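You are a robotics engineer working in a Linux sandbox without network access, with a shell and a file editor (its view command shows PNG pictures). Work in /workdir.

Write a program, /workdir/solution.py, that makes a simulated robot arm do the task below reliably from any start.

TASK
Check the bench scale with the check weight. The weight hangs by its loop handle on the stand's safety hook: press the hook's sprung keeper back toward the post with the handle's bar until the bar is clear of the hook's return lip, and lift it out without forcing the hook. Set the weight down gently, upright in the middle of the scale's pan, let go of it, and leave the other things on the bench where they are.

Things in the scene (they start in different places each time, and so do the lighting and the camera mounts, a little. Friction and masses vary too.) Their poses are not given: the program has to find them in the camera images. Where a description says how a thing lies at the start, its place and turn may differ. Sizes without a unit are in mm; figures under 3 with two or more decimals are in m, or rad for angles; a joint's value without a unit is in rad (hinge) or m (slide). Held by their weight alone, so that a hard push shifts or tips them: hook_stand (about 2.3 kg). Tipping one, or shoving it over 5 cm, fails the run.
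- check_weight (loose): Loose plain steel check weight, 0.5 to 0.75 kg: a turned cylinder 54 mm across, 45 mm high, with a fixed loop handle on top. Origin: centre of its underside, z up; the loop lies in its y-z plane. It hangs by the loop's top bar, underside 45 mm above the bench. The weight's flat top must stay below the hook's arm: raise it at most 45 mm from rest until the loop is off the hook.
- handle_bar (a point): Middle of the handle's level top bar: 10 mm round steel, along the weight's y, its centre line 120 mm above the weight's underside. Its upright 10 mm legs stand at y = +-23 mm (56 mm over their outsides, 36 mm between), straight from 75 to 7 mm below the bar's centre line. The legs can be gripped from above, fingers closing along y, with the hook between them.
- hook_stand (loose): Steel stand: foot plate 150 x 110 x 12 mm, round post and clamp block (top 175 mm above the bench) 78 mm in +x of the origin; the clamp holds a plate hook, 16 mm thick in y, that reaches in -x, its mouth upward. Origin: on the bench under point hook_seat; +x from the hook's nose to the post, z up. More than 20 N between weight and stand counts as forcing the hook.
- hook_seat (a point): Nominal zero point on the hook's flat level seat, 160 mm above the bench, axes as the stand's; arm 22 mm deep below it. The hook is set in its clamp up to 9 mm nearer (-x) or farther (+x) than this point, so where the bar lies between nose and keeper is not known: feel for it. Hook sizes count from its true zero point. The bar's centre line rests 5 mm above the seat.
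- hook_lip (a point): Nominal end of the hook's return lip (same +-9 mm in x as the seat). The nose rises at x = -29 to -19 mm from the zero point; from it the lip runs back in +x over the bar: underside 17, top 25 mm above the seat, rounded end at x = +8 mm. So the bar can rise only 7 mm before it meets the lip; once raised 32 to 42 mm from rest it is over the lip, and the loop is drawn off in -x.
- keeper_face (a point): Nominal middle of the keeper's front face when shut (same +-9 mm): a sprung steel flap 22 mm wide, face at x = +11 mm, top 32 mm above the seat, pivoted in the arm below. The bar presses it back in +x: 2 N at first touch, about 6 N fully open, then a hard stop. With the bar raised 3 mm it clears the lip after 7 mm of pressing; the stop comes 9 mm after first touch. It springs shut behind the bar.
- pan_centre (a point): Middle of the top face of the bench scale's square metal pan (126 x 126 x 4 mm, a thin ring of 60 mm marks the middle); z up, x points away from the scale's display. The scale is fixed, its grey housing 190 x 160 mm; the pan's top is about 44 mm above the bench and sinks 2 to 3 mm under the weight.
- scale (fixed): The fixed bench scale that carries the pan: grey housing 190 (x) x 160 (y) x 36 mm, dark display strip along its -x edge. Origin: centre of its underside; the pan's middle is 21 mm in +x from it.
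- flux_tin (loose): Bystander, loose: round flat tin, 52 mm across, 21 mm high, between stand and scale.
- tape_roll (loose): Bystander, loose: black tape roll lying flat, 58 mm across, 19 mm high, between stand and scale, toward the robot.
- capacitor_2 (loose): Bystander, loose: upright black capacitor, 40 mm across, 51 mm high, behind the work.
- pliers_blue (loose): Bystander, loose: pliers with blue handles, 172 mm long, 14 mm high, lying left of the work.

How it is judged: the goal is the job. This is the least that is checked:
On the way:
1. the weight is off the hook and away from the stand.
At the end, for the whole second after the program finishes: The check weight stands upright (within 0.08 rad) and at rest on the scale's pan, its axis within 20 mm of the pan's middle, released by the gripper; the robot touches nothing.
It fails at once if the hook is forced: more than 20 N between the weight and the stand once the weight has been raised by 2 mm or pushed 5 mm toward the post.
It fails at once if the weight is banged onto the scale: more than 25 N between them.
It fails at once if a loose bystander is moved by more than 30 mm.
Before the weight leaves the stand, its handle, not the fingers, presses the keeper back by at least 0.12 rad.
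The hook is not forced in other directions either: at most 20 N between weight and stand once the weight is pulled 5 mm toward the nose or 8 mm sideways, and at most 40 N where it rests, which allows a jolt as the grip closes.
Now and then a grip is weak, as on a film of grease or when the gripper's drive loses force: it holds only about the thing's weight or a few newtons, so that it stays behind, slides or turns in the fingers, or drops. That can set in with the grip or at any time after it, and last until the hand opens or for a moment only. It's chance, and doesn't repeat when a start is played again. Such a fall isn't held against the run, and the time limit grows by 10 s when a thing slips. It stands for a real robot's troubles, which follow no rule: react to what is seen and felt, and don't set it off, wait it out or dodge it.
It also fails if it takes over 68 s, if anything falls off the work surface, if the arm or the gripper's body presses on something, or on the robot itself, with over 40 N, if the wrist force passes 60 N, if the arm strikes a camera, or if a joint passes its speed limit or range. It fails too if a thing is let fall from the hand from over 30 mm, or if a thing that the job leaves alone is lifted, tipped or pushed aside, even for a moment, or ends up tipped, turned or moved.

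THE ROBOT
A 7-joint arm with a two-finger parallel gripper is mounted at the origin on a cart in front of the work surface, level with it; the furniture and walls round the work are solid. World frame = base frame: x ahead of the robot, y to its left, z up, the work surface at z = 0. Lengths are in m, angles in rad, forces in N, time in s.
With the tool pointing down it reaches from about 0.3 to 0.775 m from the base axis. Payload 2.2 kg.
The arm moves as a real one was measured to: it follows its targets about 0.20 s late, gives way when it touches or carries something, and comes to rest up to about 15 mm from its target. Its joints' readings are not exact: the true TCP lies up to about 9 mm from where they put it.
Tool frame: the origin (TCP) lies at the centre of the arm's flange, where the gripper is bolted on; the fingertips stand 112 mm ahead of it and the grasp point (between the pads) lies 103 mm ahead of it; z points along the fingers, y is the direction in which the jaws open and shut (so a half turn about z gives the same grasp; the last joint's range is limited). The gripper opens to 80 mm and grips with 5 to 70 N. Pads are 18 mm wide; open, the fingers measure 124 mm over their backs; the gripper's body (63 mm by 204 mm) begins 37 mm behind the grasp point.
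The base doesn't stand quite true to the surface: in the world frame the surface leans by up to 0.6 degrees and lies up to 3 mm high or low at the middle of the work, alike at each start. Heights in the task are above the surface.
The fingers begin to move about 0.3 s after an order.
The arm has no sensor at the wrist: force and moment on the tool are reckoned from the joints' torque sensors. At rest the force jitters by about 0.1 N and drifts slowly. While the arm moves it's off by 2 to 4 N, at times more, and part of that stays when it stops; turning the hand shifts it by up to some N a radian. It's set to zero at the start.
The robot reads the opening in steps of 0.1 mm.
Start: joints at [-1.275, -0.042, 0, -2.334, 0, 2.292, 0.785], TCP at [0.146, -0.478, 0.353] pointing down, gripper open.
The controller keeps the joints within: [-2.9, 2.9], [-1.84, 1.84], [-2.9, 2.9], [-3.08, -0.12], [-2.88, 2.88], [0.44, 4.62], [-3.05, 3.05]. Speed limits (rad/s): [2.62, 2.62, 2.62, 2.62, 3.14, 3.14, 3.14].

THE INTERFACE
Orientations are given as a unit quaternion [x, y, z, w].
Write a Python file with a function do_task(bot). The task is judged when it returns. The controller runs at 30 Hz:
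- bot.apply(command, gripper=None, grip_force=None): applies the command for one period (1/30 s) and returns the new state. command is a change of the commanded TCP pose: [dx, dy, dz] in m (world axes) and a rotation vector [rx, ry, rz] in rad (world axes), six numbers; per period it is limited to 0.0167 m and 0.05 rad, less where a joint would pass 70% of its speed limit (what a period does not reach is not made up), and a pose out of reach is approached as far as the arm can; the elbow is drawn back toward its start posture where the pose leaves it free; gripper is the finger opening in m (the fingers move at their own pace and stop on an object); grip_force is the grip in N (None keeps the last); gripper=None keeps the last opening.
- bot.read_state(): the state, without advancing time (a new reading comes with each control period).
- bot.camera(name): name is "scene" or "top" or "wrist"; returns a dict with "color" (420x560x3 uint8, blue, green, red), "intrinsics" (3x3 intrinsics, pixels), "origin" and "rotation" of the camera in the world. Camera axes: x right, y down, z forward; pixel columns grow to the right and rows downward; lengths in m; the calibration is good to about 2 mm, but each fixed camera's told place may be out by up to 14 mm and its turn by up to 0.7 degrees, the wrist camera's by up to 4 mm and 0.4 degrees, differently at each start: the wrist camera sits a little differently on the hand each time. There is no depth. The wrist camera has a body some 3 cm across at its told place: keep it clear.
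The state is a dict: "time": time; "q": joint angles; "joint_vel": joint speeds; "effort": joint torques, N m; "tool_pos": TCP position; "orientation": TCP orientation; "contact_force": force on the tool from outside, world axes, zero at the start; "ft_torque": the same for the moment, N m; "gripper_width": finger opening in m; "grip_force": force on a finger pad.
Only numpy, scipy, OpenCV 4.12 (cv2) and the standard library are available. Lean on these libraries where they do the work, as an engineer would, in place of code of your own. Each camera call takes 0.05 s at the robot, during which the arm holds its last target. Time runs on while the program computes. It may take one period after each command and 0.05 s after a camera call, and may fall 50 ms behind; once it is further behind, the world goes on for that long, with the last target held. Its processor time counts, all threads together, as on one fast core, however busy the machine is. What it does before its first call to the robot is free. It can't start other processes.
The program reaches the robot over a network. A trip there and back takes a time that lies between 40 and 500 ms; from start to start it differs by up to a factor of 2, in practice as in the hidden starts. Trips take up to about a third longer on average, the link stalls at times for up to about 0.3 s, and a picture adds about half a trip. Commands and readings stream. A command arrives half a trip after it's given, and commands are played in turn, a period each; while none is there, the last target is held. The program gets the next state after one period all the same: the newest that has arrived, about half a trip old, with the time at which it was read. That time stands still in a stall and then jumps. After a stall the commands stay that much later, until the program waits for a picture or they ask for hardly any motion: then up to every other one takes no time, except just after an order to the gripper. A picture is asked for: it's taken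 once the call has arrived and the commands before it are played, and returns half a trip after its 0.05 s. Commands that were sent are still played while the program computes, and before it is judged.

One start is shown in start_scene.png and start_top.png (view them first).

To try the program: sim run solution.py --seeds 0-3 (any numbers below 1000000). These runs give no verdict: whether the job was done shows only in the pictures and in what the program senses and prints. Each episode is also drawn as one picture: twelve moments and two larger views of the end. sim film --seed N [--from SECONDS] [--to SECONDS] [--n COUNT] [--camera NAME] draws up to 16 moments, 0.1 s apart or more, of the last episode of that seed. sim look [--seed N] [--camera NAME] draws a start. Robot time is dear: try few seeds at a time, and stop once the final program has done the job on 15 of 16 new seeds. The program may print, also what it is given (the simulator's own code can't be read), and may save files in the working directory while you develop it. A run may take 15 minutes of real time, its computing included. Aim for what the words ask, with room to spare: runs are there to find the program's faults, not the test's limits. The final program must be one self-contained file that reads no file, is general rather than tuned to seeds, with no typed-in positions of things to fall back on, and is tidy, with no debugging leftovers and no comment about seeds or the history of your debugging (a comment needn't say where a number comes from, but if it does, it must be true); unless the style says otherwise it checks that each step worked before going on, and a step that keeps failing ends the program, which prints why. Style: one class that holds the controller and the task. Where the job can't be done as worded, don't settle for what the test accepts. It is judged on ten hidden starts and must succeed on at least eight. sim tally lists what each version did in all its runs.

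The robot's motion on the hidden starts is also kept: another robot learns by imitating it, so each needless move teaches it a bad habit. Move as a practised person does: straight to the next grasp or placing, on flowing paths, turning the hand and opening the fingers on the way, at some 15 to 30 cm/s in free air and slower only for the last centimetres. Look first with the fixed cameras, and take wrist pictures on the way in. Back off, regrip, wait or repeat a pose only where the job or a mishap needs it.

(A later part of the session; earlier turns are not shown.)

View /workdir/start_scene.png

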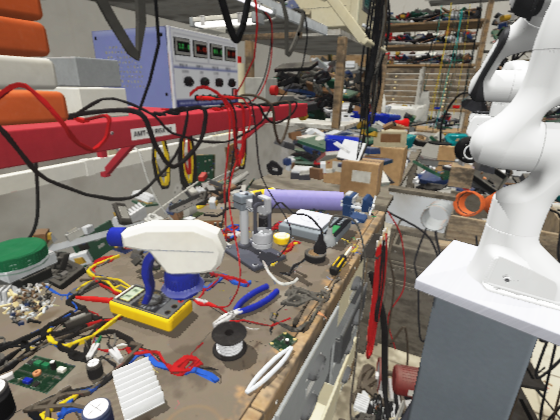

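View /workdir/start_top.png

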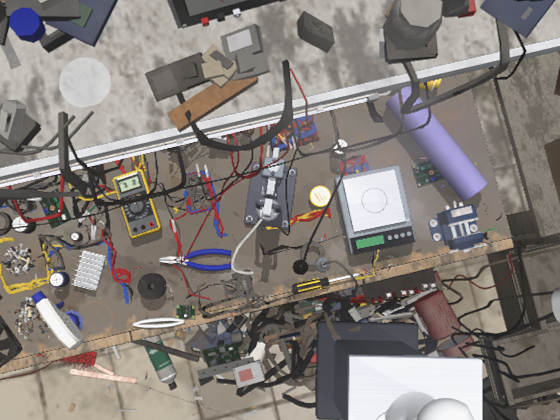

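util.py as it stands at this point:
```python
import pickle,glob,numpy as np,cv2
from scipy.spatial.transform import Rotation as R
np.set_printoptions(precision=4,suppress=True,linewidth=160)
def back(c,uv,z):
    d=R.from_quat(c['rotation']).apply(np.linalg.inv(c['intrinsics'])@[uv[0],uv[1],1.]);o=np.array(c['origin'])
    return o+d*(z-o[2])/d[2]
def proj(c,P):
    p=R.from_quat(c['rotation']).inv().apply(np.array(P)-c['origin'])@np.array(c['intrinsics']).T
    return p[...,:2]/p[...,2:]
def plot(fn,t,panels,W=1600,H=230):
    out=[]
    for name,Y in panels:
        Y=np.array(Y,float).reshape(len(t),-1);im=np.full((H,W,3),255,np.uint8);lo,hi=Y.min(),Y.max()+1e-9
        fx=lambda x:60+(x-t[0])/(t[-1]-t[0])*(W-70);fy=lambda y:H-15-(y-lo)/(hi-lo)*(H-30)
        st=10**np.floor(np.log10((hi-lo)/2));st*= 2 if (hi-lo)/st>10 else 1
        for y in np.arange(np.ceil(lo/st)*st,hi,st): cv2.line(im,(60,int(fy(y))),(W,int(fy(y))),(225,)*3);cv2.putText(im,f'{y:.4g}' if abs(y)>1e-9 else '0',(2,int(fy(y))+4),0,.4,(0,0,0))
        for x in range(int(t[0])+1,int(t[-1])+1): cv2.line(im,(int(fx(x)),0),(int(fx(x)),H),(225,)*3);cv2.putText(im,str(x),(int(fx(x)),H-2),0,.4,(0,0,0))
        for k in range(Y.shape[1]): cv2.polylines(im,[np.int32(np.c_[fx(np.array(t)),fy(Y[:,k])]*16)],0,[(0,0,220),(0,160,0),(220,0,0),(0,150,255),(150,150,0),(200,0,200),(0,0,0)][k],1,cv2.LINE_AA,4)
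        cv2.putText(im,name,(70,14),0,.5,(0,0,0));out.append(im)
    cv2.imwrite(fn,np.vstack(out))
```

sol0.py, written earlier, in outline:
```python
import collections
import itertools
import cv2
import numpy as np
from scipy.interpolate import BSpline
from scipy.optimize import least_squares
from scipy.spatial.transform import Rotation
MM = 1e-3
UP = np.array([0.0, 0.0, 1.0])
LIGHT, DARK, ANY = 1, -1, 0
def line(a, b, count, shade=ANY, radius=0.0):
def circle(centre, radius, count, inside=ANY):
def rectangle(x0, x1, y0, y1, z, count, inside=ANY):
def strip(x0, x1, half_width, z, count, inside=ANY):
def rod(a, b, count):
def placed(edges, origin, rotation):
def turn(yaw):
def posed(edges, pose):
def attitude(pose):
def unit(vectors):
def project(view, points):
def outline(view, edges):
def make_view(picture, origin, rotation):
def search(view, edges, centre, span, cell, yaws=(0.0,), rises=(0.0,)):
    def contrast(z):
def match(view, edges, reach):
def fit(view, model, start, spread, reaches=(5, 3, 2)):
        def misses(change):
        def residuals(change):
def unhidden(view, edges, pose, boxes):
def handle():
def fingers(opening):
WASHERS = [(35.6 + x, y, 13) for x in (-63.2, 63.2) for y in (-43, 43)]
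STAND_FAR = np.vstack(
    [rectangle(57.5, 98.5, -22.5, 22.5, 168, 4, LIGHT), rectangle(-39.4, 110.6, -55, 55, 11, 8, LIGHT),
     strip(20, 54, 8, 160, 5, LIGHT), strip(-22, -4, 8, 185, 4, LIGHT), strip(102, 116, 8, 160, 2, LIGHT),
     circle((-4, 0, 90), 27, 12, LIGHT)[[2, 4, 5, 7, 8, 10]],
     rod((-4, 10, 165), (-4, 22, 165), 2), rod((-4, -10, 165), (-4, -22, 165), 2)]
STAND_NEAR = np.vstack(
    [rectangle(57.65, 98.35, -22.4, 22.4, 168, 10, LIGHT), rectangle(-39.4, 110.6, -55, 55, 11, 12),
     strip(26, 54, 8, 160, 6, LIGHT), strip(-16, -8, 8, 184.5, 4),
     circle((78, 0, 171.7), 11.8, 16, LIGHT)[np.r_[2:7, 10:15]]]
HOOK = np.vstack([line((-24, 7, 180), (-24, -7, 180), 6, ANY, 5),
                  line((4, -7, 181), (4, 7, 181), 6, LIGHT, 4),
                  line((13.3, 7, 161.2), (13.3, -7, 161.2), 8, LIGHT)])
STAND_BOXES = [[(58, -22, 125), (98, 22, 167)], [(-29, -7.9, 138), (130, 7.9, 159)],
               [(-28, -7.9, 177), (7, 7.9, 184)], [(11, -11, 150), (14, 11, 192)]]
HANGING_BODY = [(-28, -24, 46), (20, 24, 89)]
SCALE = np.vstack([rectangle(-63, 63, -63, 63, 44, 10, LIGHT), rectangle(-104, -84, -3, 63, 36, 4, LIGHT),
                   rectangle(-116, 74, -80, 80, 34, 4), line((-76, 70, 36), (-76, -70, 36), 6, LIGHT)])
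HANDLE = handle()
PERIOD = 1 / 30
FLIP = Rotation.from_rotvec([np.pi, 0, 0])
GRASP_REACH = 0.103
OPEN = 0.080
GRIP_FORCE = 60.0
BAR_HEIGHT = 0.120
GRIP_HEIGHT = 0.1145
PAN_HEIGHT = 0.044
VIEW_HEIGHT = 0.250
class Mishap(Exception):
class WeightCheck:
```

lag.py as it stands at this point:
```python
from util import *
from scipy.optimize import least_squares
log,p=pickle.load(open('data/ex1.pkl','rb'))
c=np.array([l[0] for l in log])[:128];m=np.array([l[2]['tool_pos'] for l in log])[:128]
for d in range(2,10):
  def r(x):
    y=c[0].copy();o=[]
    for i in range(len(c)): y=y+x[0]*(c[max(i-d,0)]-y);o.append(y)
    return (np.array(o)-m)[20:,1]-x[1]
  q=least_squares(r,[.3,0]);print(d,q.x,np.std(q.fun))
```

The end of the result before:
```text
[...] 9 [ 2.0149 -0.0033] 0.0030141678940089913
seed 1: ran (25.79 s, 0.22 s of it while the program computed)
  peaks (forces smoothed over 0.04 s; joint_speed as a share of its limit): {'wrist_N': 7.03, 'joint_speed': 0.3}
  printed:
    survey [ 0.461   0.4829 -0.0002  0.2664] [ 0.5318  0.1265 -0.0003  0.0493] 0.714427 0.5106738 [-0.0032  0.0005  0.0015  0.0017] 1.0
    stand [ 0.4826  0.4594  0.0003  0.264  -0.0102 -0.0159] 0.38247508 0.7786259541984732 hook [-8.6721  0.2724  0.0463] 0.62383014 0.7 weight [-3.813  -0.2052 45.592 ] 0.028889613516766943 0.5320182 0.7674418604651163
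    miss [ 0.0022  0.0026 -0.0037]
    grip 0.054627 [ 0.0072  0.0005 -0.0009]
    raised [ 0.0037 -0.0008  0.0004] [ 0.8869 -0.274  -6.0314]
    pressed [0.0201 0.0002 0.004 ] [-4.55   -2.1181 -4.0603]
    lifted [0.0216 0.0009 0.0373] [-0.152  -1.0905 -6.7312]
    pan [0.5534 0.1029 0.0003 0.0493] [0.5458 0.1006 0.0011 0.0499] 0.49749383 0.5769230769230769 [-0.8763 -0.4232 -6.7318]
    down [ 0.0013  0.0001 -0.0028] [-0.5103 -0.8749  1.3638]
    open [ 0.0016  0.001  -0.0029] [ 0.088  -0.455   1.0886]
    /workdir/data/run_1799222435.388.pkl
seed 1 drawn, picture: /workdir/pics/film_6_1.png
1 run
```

```bash
cd /workdir; cat > show.py <<'E'
from util import *
import sys
f=sys.argv[1] if len(sys.argv)>1 and sys.argv[1]!='-' else sorted(glob.glob('data/run_*'))[-1]
log,pics,T=pickle.load(open(f,'rb'))
if len(sys.argv)>2: log=[l for l in log if float(sys.argv[2])<=l['time']<=float(sys.argv[3])]
g=lambda k:np.array([l[k] for l in log]);t=g('time')
H=R.from_quat(g('orientation'))*R.from_euler('x',np.pi);P=g('tool_pos')-H.apply([0,0,.103]);Z=R.from_euler('z',-T['stand'][3])
h=Z.apply(P-T['seat'])*1e3;go=Z.apply(g('goal')[:,:3]-T['seat'])*1e3
plot('a.png',t,[('hook xyz + goal',np.clip(np.c_[h,go],-15,45)),('err',np.clip(Z.apply(P-g('exp')[:,:3])*1e3,-8,8)),('trim',Z.apply(g('trim')[:,:3])*1e3),('tilt',(Z*H).as_rotvec()[:,:2]),('F',Z.apply(g('contact_force')-g('zero'))),('width',np.clip(g('gripper_width')*1e3,45,60)),('speed',np.r_[0,np.linalg.norm(np.diff(P,axis=0),axis=1)/np.maximum(np.diff(t),.01)])],H=210)
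I=[p['color'] for p in pics if p['name']=='wrist'][1:]
while len(I)%3:I.append(I[0]*0)
cv2.imwrite('b.png',np.vstack([np.hstack(I[i:i+3]) for i in range(0,len(I),3)]))
E
python3 show.py
```

View /workdir/a.png

View /workdir/b.png

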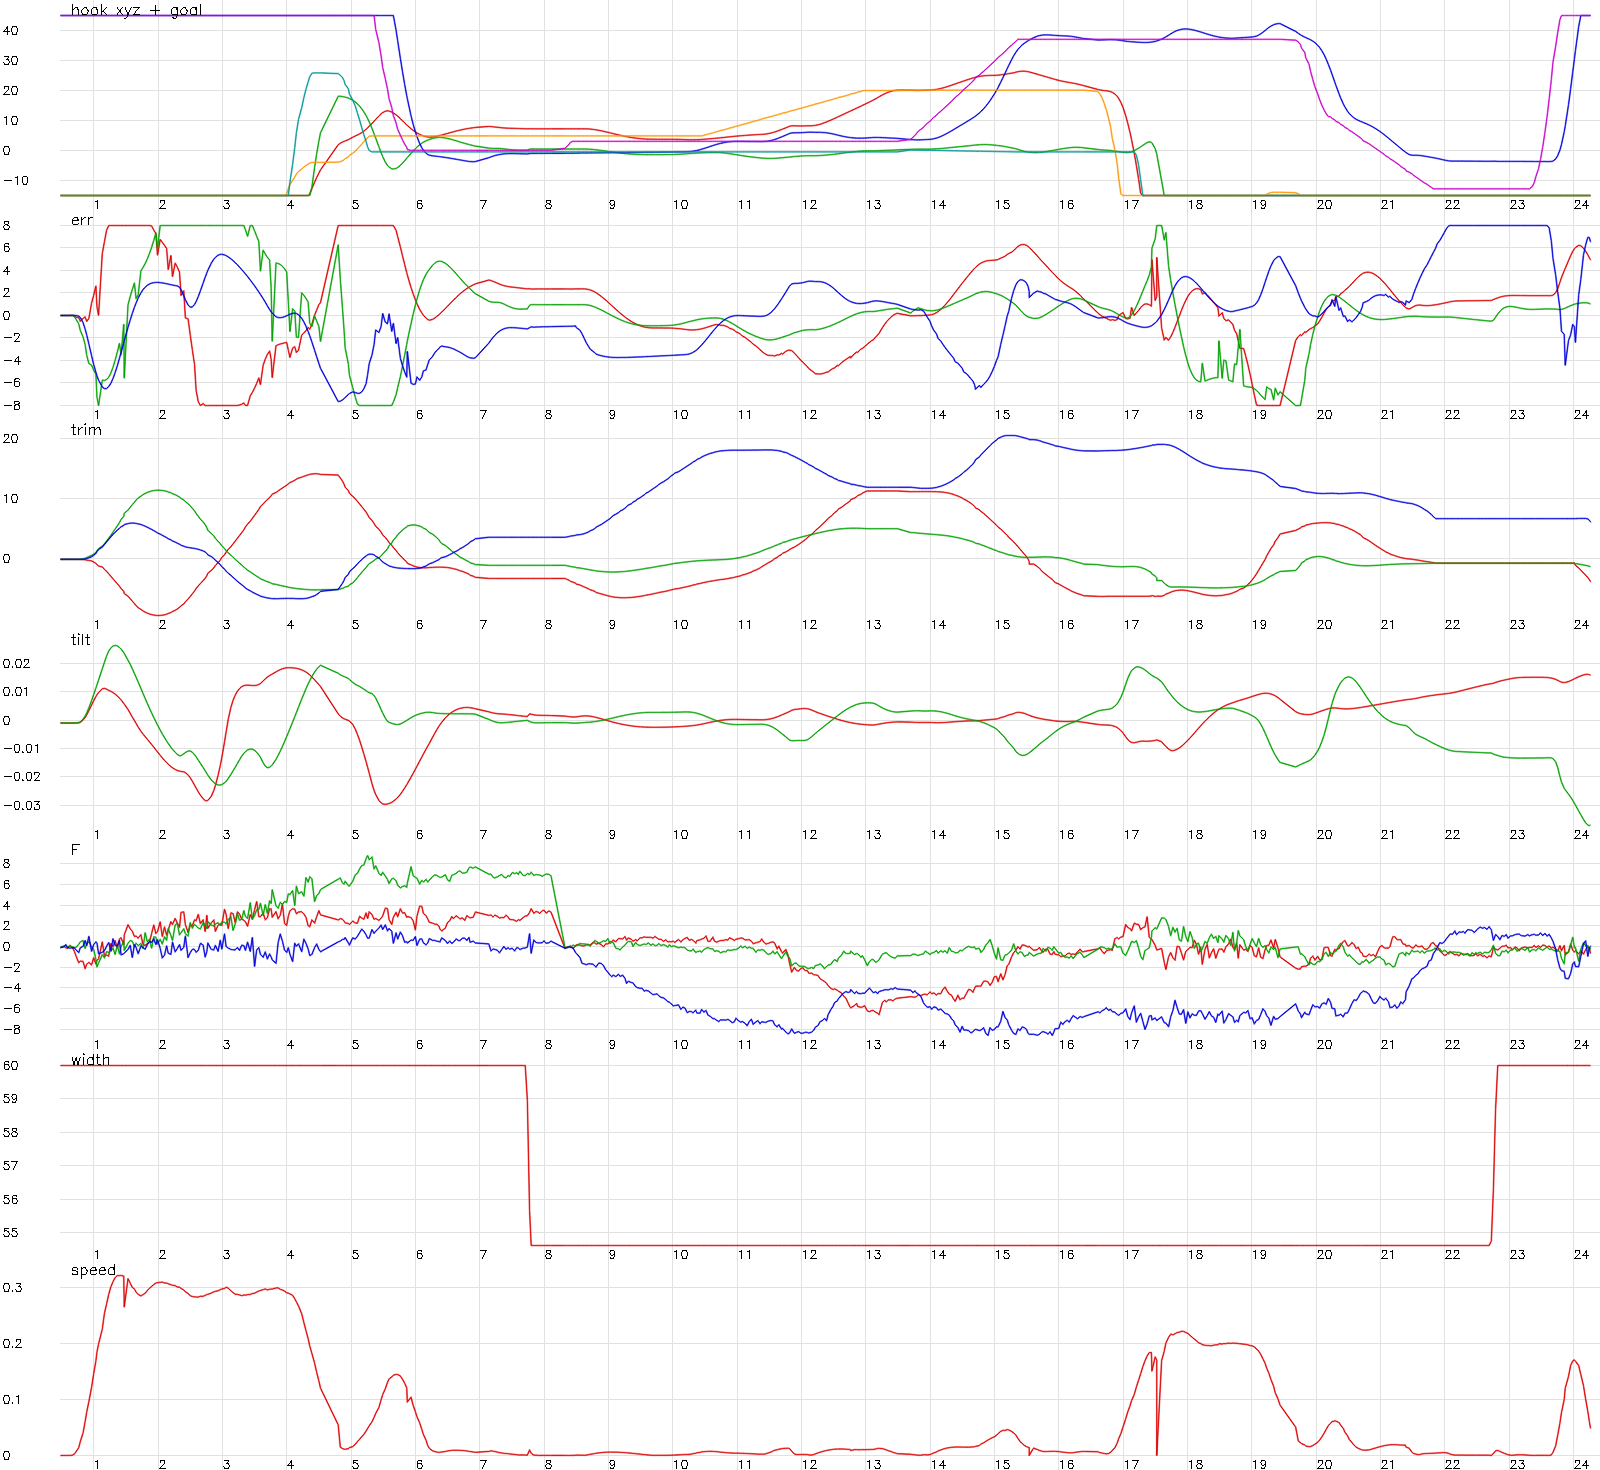

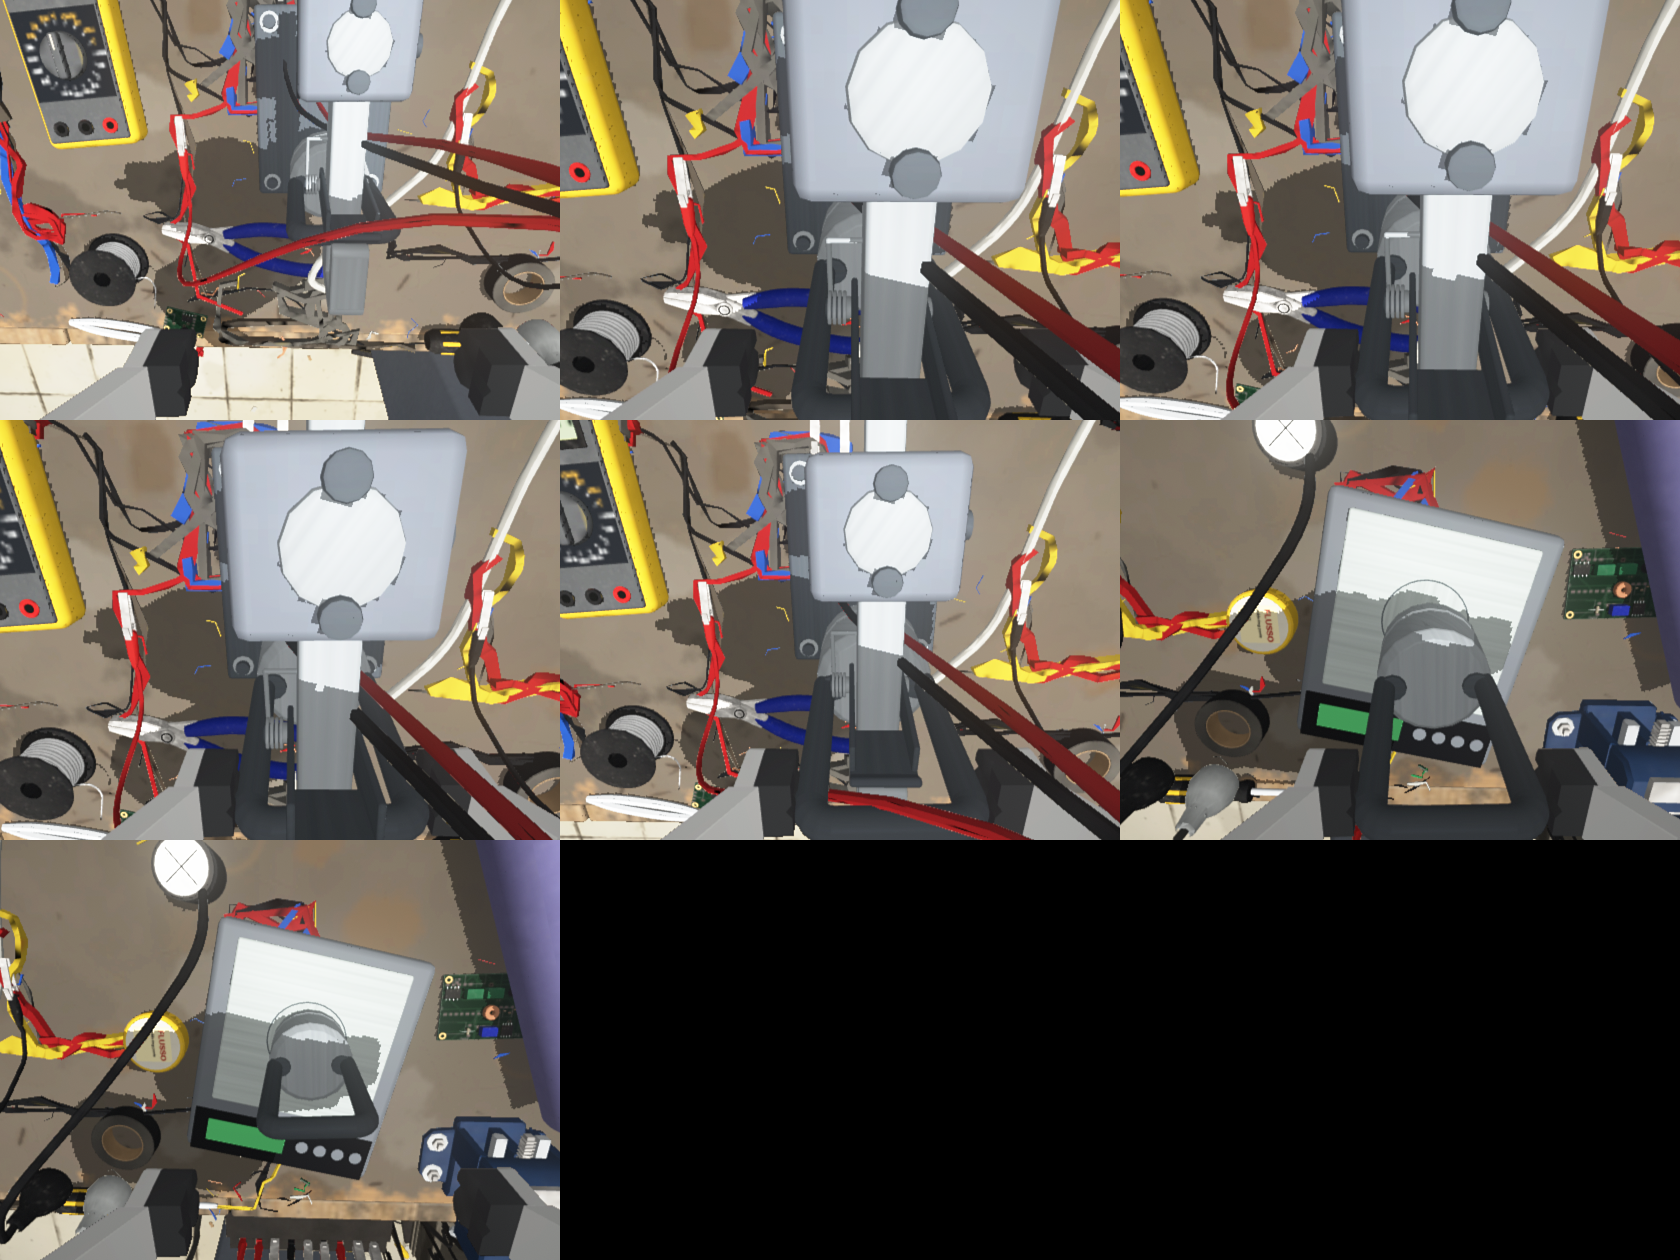

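```bash
cd /workdir; cat > chk.py <<'E'
from util import *
from sol0 import *
import sys
f=sys.argv[1] if len(sys.argv)>1 else sorted(glob.glob('data/run_*'))[-1]
log,pics,T=pickle.load(open(f,'rb'))
w=pics[1];s=log[0];H=R.from_quat(s['orientation'])*FLIP;off=H.inv().apply(w['origin']-s['tool_pos'])+[0,0,.103]
for p in pics[2:]:
    r=R.from_quat(p['rotation']);h=r*T['mount'].inv();v=make_view(p,p['origin']-h.apply(T['mount_error']),r);G=p['origin']-h.apply(off)
    st=T['stand'];Z=turn(-st[3]);print('t',log[p['n']-1]['time'],'hand',Z.apply(G-T['seat'])*1e3,(Z*h).as_rotvec())
    if np.linalg.norm(G[:2]-st[:2])<.06:
        E=unhidden(v,STAND_NEAR,st,STAND_BOXES+[HANGING_BODY]);x,a=fit(v,lambda x:posed(E,x),st,[.005,.005,.005,.02,.01,.01],(14,8,4,2))
        print('   stand shift',Z.apply(x[:3]+attitude(x).apply([0,0,.16])-st[:3]-attitude(st).apply([0,0,.16]))*1e3,x[3:]-st[3:],a)
    if log[p['n']-1]['gripper_width']<.06:
        M=lambda x:placed(placed(HANDLE,[0,0,-.1145],turn(0)),G+h.apply(x[:3]),h*R.from_rotvec(x[3:]))
        x,a=fit(v,M,np.zeros(6),[.004,.002,.004,.01,.08,.04],(14,8,4,2));print('   in hand',x*1e3,a)
E
python3 chk.py
cat > idn.py <<'E'
from util import *
from scipy.optimize import least_squares
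DH=[(0,.333,0),(0,0,-1),(0,.316,1),(.0825,0,1),(-.0825,.384,-1),(0,0,1),(.088,0,1)]
def fk(q):
    p=np.zeros(3);M=np.eye(3);ax=[];o=[]
    for (a,d,al),t in zip(DH,q):
        p=p+M[:,0]*a;M=M@R.from_rotvec([al*np.pi/2,0,0]).as_matrix()@R.from_rotvec([0,0,t]).as_matrix();p=p+M[:,2]*d;ax.append(M[:,2]);o.append(p)
    p=p+M[:,2]*.107;ax=np.array(ax);return p,np.r_[np.cross(ax,p-np.array(o)).T,ax.T]
if __name__=='__main__':
  log,pics,T=pickle.load(open(sorted(glob.glob('data/run_*'))[-1],'rb'))
  print(fk(log[300]['q'])[0],log[300]['tool_pos'])
  p=log[0]['tool_pos'].copy();r=R.from_quat(log[0]['orientation']);C=[];D=[]
  for l in log: p=p+l['cmd'][:3];r=R.from_rotvec(l['cmd'][3:])*r;C.append((p,r))
  for i,l in enumerate(log):
    p,r=C[max(i-8,0)];e=np.r_[p-l['tool_pos'],(r*R.from_quat(l['orientation']).inv()).as_rotvec()];J=fk(l['q'])[1];D.append(np.linalg.pinv(J)@e)
  D=np.array(D);qd=np.array([l['joint_vel'] for l in log]);t=[l['time'] for l in log]
  plot('a.png',t,[(f'j{i+1}',np.c_[np.clip(D[:,i],-.035,.035),np.clip(qd[:,i]*.3,-.02,.02)]) for i in range(7)],H=200)
E
python3 idn.py
```

View /workdir/a.png

```text
t 4.5167 hand [-2.5043 14.6752 83.1084] [ 0.0091  0.0203 -0.0083]
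   stand shift [-0.0038  0.0118  0.0539] [ 0.     -0.0002 -0.0002] 0.7651515151515151
t 6.925 hand [ 7.9296  1.124  -3.2839] [ 0.0037  0.0015 -0.0005]
   stand shift [-1.31    1.9345  0.8808] [ 0.0026 -0.0004 -0.0001] 0.5882352941176471
t 8.1 hand [ 7.2158  0.4805 -0.9336] [ 0.0017 -0.0007 -0.0003]
   stand shift [-1.3599  1.9118  0.9696] [ 0.0019 -0.0004  0.0003] 0.5546218487394958
   in hand [ -3.3321   0.3349   1.2309 -11.7241 -28.5182  13.7281] 0.2857142857142857
t 13.4833 hand [20.1899  0.2672  3.8423] [-0.0005  0.003   0.0001]
   stand shift [3.8667 2.3408 1.2609] [ 0.0073 -0.002  -0.0021] 0.5284552845528455
   in hand [ -3.1112   0.2243  -3.5575  -9.9145 -18.2629   6.9112] 0.3392857142857143
t 16.3833 hand [20.9987  0.6254 36.9868] [-0.001   0.0023  0.0012]
   stand shift [4.3762 1.4642 1.1575] [ 0.0091 -0.0018 -0.0005] 0.7777777777777778
   in hand [ -3.3063   0.1545  -3.3508  -8.8765 -20.4384   4.4184] 0.48214285714285715
t 19.4333 hand [ -21.6013 -365.1023   41.3827] [ 0.005  -0.0167  0.0016]
   in hand [ -2.9098   0.1976  -4.5564 -12.1271 -13.6431 -11.4043] 0.5892857142857143
t 24.2583 hand [ -18.2009 -364.8025   61.3454] [ 0.0137 -0.0325 -0.0009]
[0.4767 0.4585 0.2664] [0.4767 0.4585 0.2664]
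```

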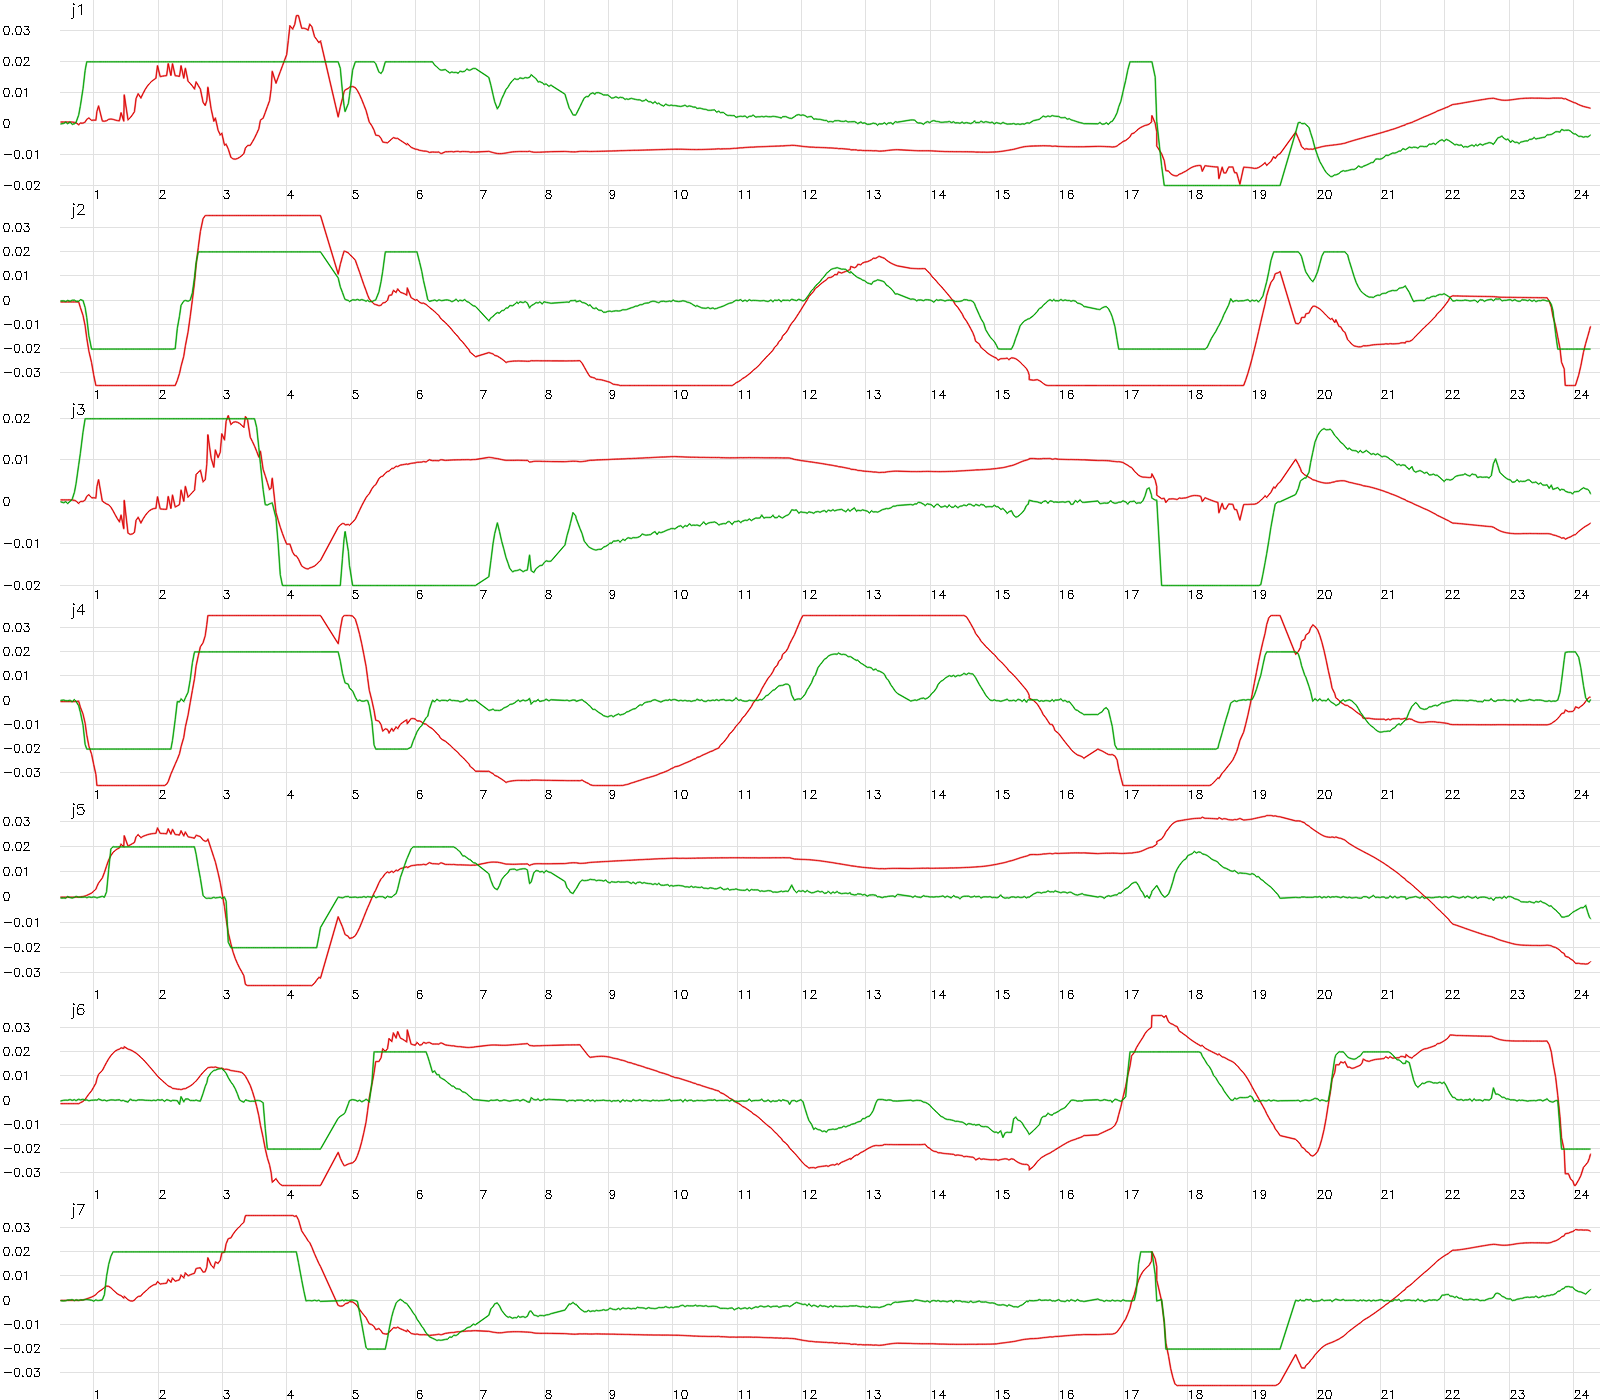

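```bash
cd /workdir; cat > chk2.py <<'E'
from util import *
from sol0 import *
import sys
log,pics,T=pickle.load(open(sorted(glob.glob('data/run_*'))[-1],'rb'))
st=T['stand'];Z=turn(-st[3]);sift=cv2.SIFT_create()
def cam(p):
    r=R.from_quat(p['rotation']);h=r*T['mount'].inv();return dict(p,origin=p['origin']-h.apply(T['mount_error']))
def feats(p):
    m=np.zeros((420,560),np.uint8);m[:320,:215]=255;m[:220,470:]=255;return sift.detectAndCompute(p['color'],m)
a=cam(pics[3]);ka,da=feats(a)
for b in [pics[2]]+pics[4:7]:
    b=cam(b);kb,db=feats(b);M=[m for m,n in cv2.BFMatcher().knnMatch(da,db,2) if m.distance<.6*n.distance]
    D=np.array([Z.apply(back(b,kb[m.trainIdx].pt,.01)-back(a,ka[m.queryIdx].pt,.01)) for m in M]);print(len(M),np.median(D,0)*1e3,np.percentile(D[:,0],[25,75])*1e3)
cv2.imwrite('a.png',np.hstack([cv2.resize((255*(pics[i]['color'][220:420,170:500]/255)**.5).astype(np.uint8),None,fx=2,fy=2,interpolation=cv2.INTER_CUBIC) for i in(4,5,7)]))
E
python3 chk2.py; sim film --seed 1 --from 8 --to 17 --n 4 --camera top
```

View /workdir/a.png

```text
48 [ 1.2431 -1.4926  0.    ] [0.8003 1.6814]
197 [-0.083  -0.0054  0.    ] [-0.2305  0.0474]
107 [ 0.3685 -0.0622  0.    ] [0.0453 0.644 ]
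78 [ 0.4927 -0.5665  0.    ] [0.1457 0.9781]
picture: /workdir/pics/part_0_1.png
```

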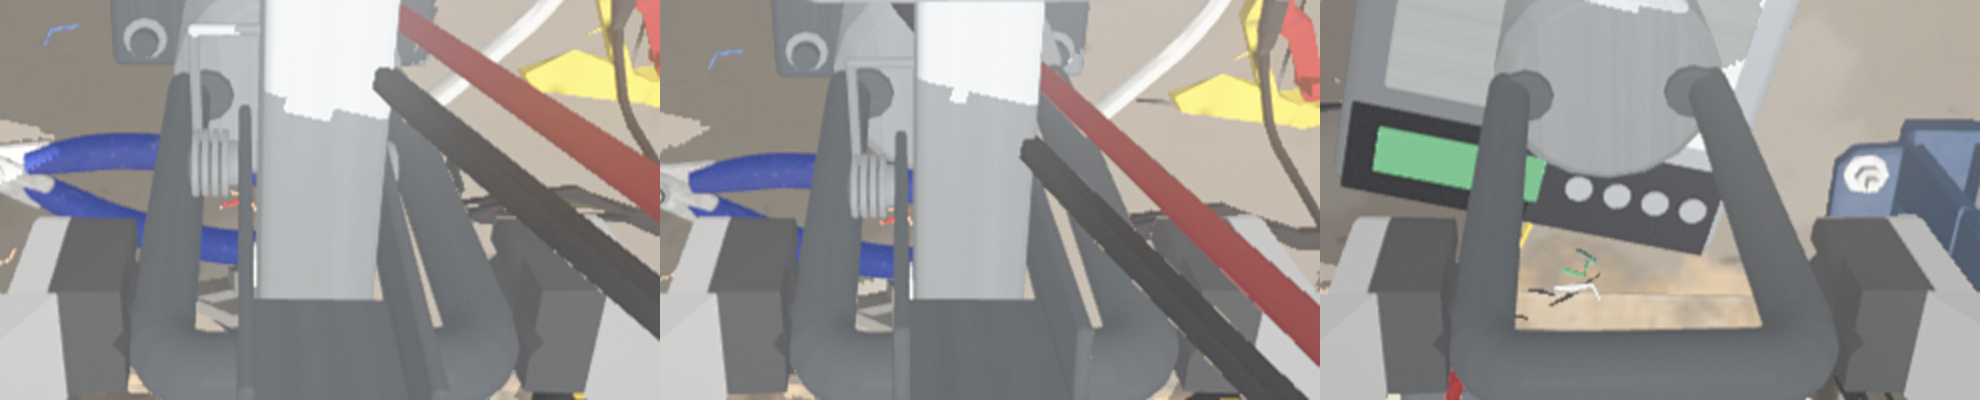

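```bash
cd /workdir; cat > idn2.py <<'E'
from idn import *
def fkR(q):
    M=np.eye(3)
    for (a,d,al),t in zip(DH,q): M=M@R.from_rotvec([al*np.pi/2,0,0]).as_matrix()@R.from_rotvec([0,0,t]).as_matrix()
    return R.from_matrix(M)
def load():
    out=[]
    log,_=pickle.load(open('data/ex1.pkl','rb'));out.append(([l[2] for l in log],[(l[0],R.from_quat(l[1])) for l in log],None))
    for f in sorted(glob.glob('data/run_*')):
        log,pics,T=pickle.load(open(f,'rb'));p=log[0]['tool_pos'].copy();r=R.from_quat(log[0]['orientation']);C=[]
        for l in log: p=p+l['cmd'][:3];r=R.from_rotvec(l['cmd'][3:])*r;C.append((p,r))
        out.append((log,C,T))
    return out
def ik(log,C,al):
    q0=log[0]['q'].copy();q=q0.copy();off=fkR(q).inv()*R.from_quat(log[0]['orientation']);Q=[]
    for p,r in C:
        for it in range(2):
            x,J=fk(q);Ji=np.linalg.pinv(J);e=np.r_[p-x,(r*(fkR(q)*off).inv()).as_rotvec()]
            q=q+Ji@e+(it==0)*al*(np.eye(7)-Ji@J)@(q0-q)
        Q.append(q)
    return np.array(Q)
if __name__=='__main__':
  D=load()
  for al in(.015,.02,.025):
    print(al,[np.std((ik(l,C,al)[:-9]-np.array([s['q'] for s in l])[9:])[:,2]) for l,C,_ in D])
  rows=[]
  for log,C,T in D:
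    Q=ik(log,C,.02);t=np.array([s['time'] for s in log]);q=np.array([s['q'] for s in log]);qd=np.array([s['joint_vel'] for s in log]);J=np.array([fk(x)[1] for x in q])
    F=np.zeros((len(t),6));ok=np.ones(len(t),bool)
    if T: ok=(t<7.7)|((t>15.6)&(t<21));F[t>15,2]=-6.3
    gap=np.r_[True,np.abs(np.diff(t)-1/30)>.03];ok&=np.convolve(gap,np.ones(9),'same')==0
    rows.append((t,Q,q,qd,J,F,ok,np.gradient(qd,axis=0)*30))
  def res(x,show=False):
    Kq=x[:7];Dq=x[7:14];f=x[14:21];Kx=np.repeat(x[21:23],3);Dx=np.repeat(x[23:25],3);b=x[25:32];m=x[32];I=x[33];o=[]
    for (t,Q,q,qd,J,F,ok,qa),dl in zip(rows,x[34:]):
        tt=np.maximum.accumulate(t)+np.arange(len(t))*1e-9
        dq=np.array([np.interp(t-dl,tt,Q[:,j]) for j in range(7)]).T-q
        Jv=lambda v:np.einsum('nij,nj->ni',J,v)
        tau=Kq*dq-Dq*qd-I*qa+b+np.einsum('nij,ni->nj',J,Kx*Jv(dq)-Dx*Jv(qd)+F-m*Jv(qa)*[1,1,1,0,0,0])
        mov=np.abs(qd)>.008;e=np.where(mov,tau-f*np.sign(qd),tau-np.clip(tau,-f,f))*ok[:,None];o.append((e/(Kq+np.einsum('nij,i->nj',J*J,Kx))).ravel()*1e3)
        if show: plot(show.pop(0),t,[(f'j{i+1}',np.c_[np.clip(tau[:,i]/f[i],-2,2),np.clip(qd[:,i]*30,-1,1)]) for i in range(7)],H=160)
    return np.r_[np.concatenate(o),(x[:34]/x0[:34]-1)*(np.abs(x0[:34])>.02)*3,b*10]
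  x0=np.r_[40,30,50,25,35,25,10,4,6,5,5,3,2,1,[1.]*4,.6,.5,.2,750,15,37,2,[.01]*7,4,.1,.1,.1]
  r=least_squares(res,x0,loss='soft_l1',x_scale='jac',max_nfev=40);x=r.x
  for n,a,b in(('Kq',0,7),('Dq',7,14),('f',14,21),('Kx Dx',21,25),('b',25,32),('m I delay',32,40)):print(n,x[a:b])
  print(np.sqrt(np.mean(r.fun**2)));res(x,['a.png','b.png'])
E
python3 idn2.py
```

View /workdir/b.png

```text
0.015 [np.float64(0.3672624782432722), np.float64(0.19303276885599624)]
0.02 [np.float64(0.37381642089561473), np.float64(0.20177170960736915)]
0.025 [np.float64(0.37918007303862694), np.float64(0.20796659879303234)]
Kq [  0.5828 108.321   -0.5446 284.2957  -0.1403 513.8085   0.1773]
Dq [-0.5147 14.6545 -1.0984 42.6696 -0.318  13.1464 -0.0067]
f [0.2922 3.762  0.0728 4.9491 0.0971 9.819  0.0233]
Kx Dx [162.0997   1.5325  13.9457   0.1652]
b [ 0.3244 -6.2805  0.1446  0.018   0.0254  8.3217 -0.0179]
m I delay [ 0.5517 -0.0014  0.1902  0.2115]
17.46448534897177
```

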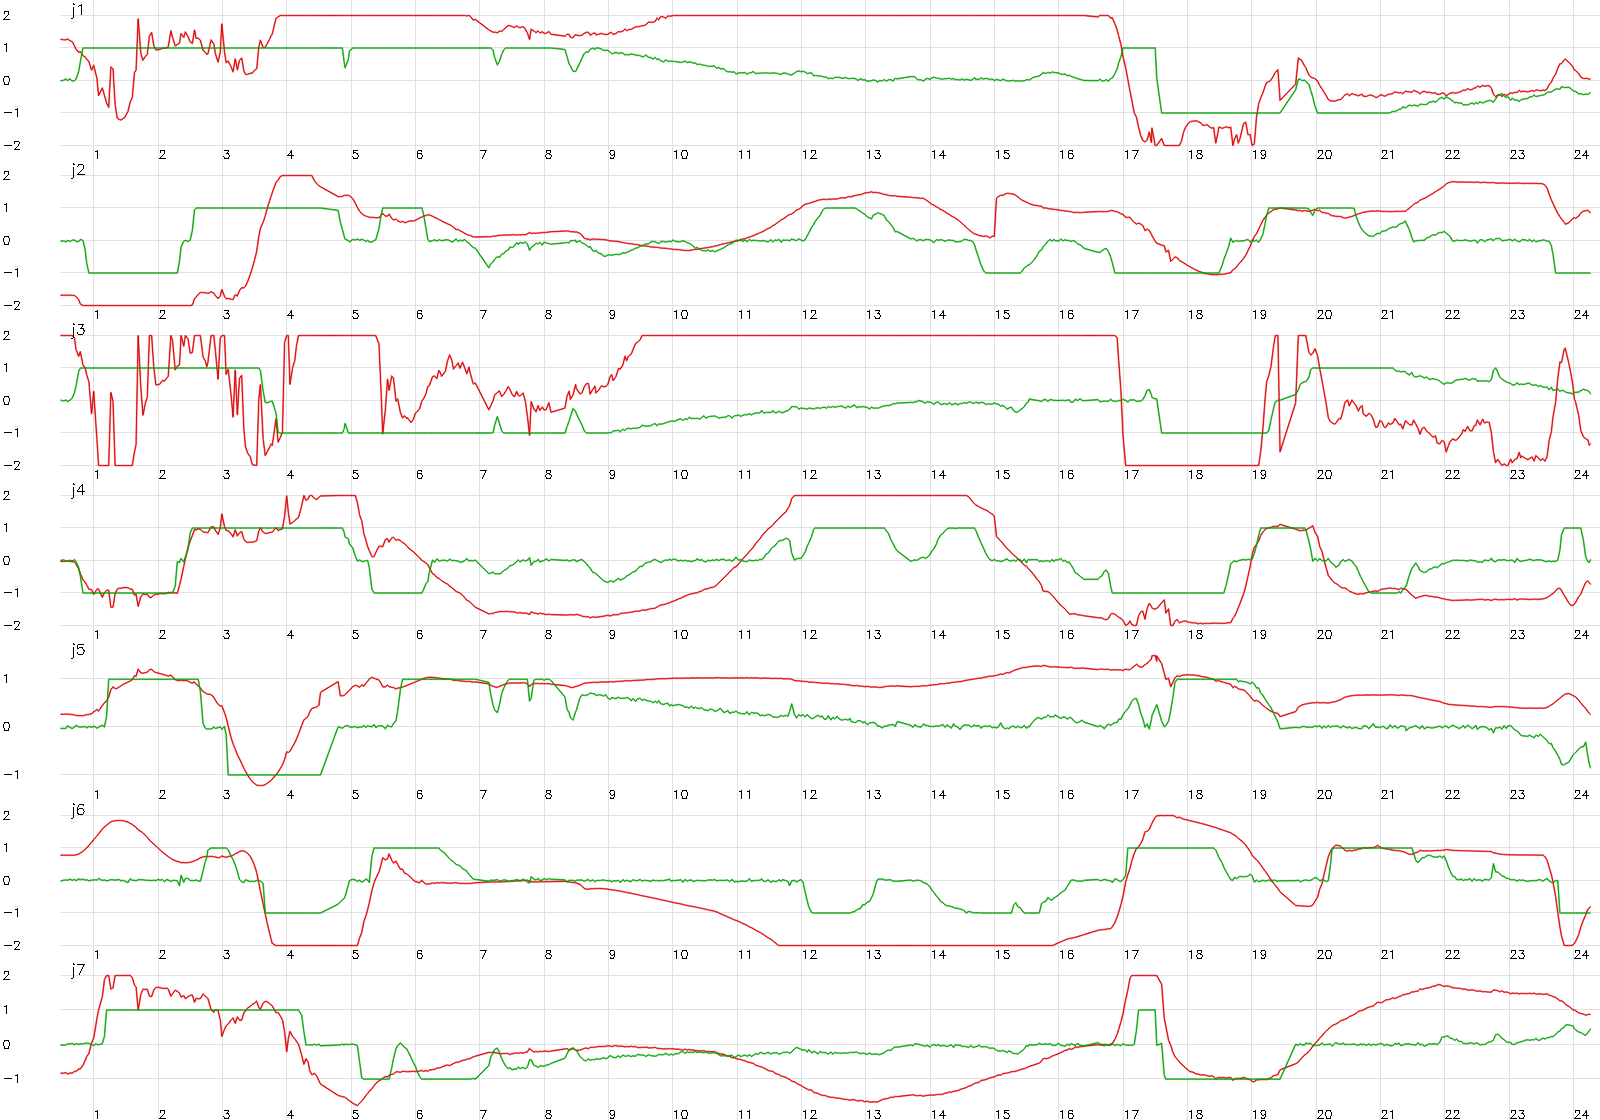

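```bash
cd /workdir; sed -i 's/@(q0-q)$/@((q0-q)*[0,0,1,0,0,0,0])/; s/for al in(.015,.02,.025)/for al in(.02,.03,.04,.05,.06)/' idn2.py; python3 idn2.py
```

```text
0.02 [np.float64(0.01944527472997373), np.float64(0.04712818659750264)]
0.03 [np.float64(0.01922258955955529), np.float64(0.013665884142367395)]
0.04 [np.float64(0.04363857866447474), np.float64(0.04328865699204275)]
0.05 [np.float64(0.06043501641556921), np.float64(0.06756812271141224)]
0.06 [np.float64(0.07246257273021593), np.float64(0.08556942482195515)]
Kq [ 1.7968 24.1365 -0.9121 21.2785 -1.     11.5505  3.5481]
Dq [-0.8731  7.2055 -2.191   3.513  -0.7021  0.7557  0.4329]
f [0.599  0.9916 0.1002 0.9961 0.1769 0.3173 0.2537]
Kx Dx [407.7634  14.6101  44.4982   1.7707]
b [ 0.2294  0.5715 -0.2331 -0.3275 -0.038  -0.1056 -0.0194]
m I delay [3.2368 0.0174 0.1574 0.1729]
2.7228857015504837
```

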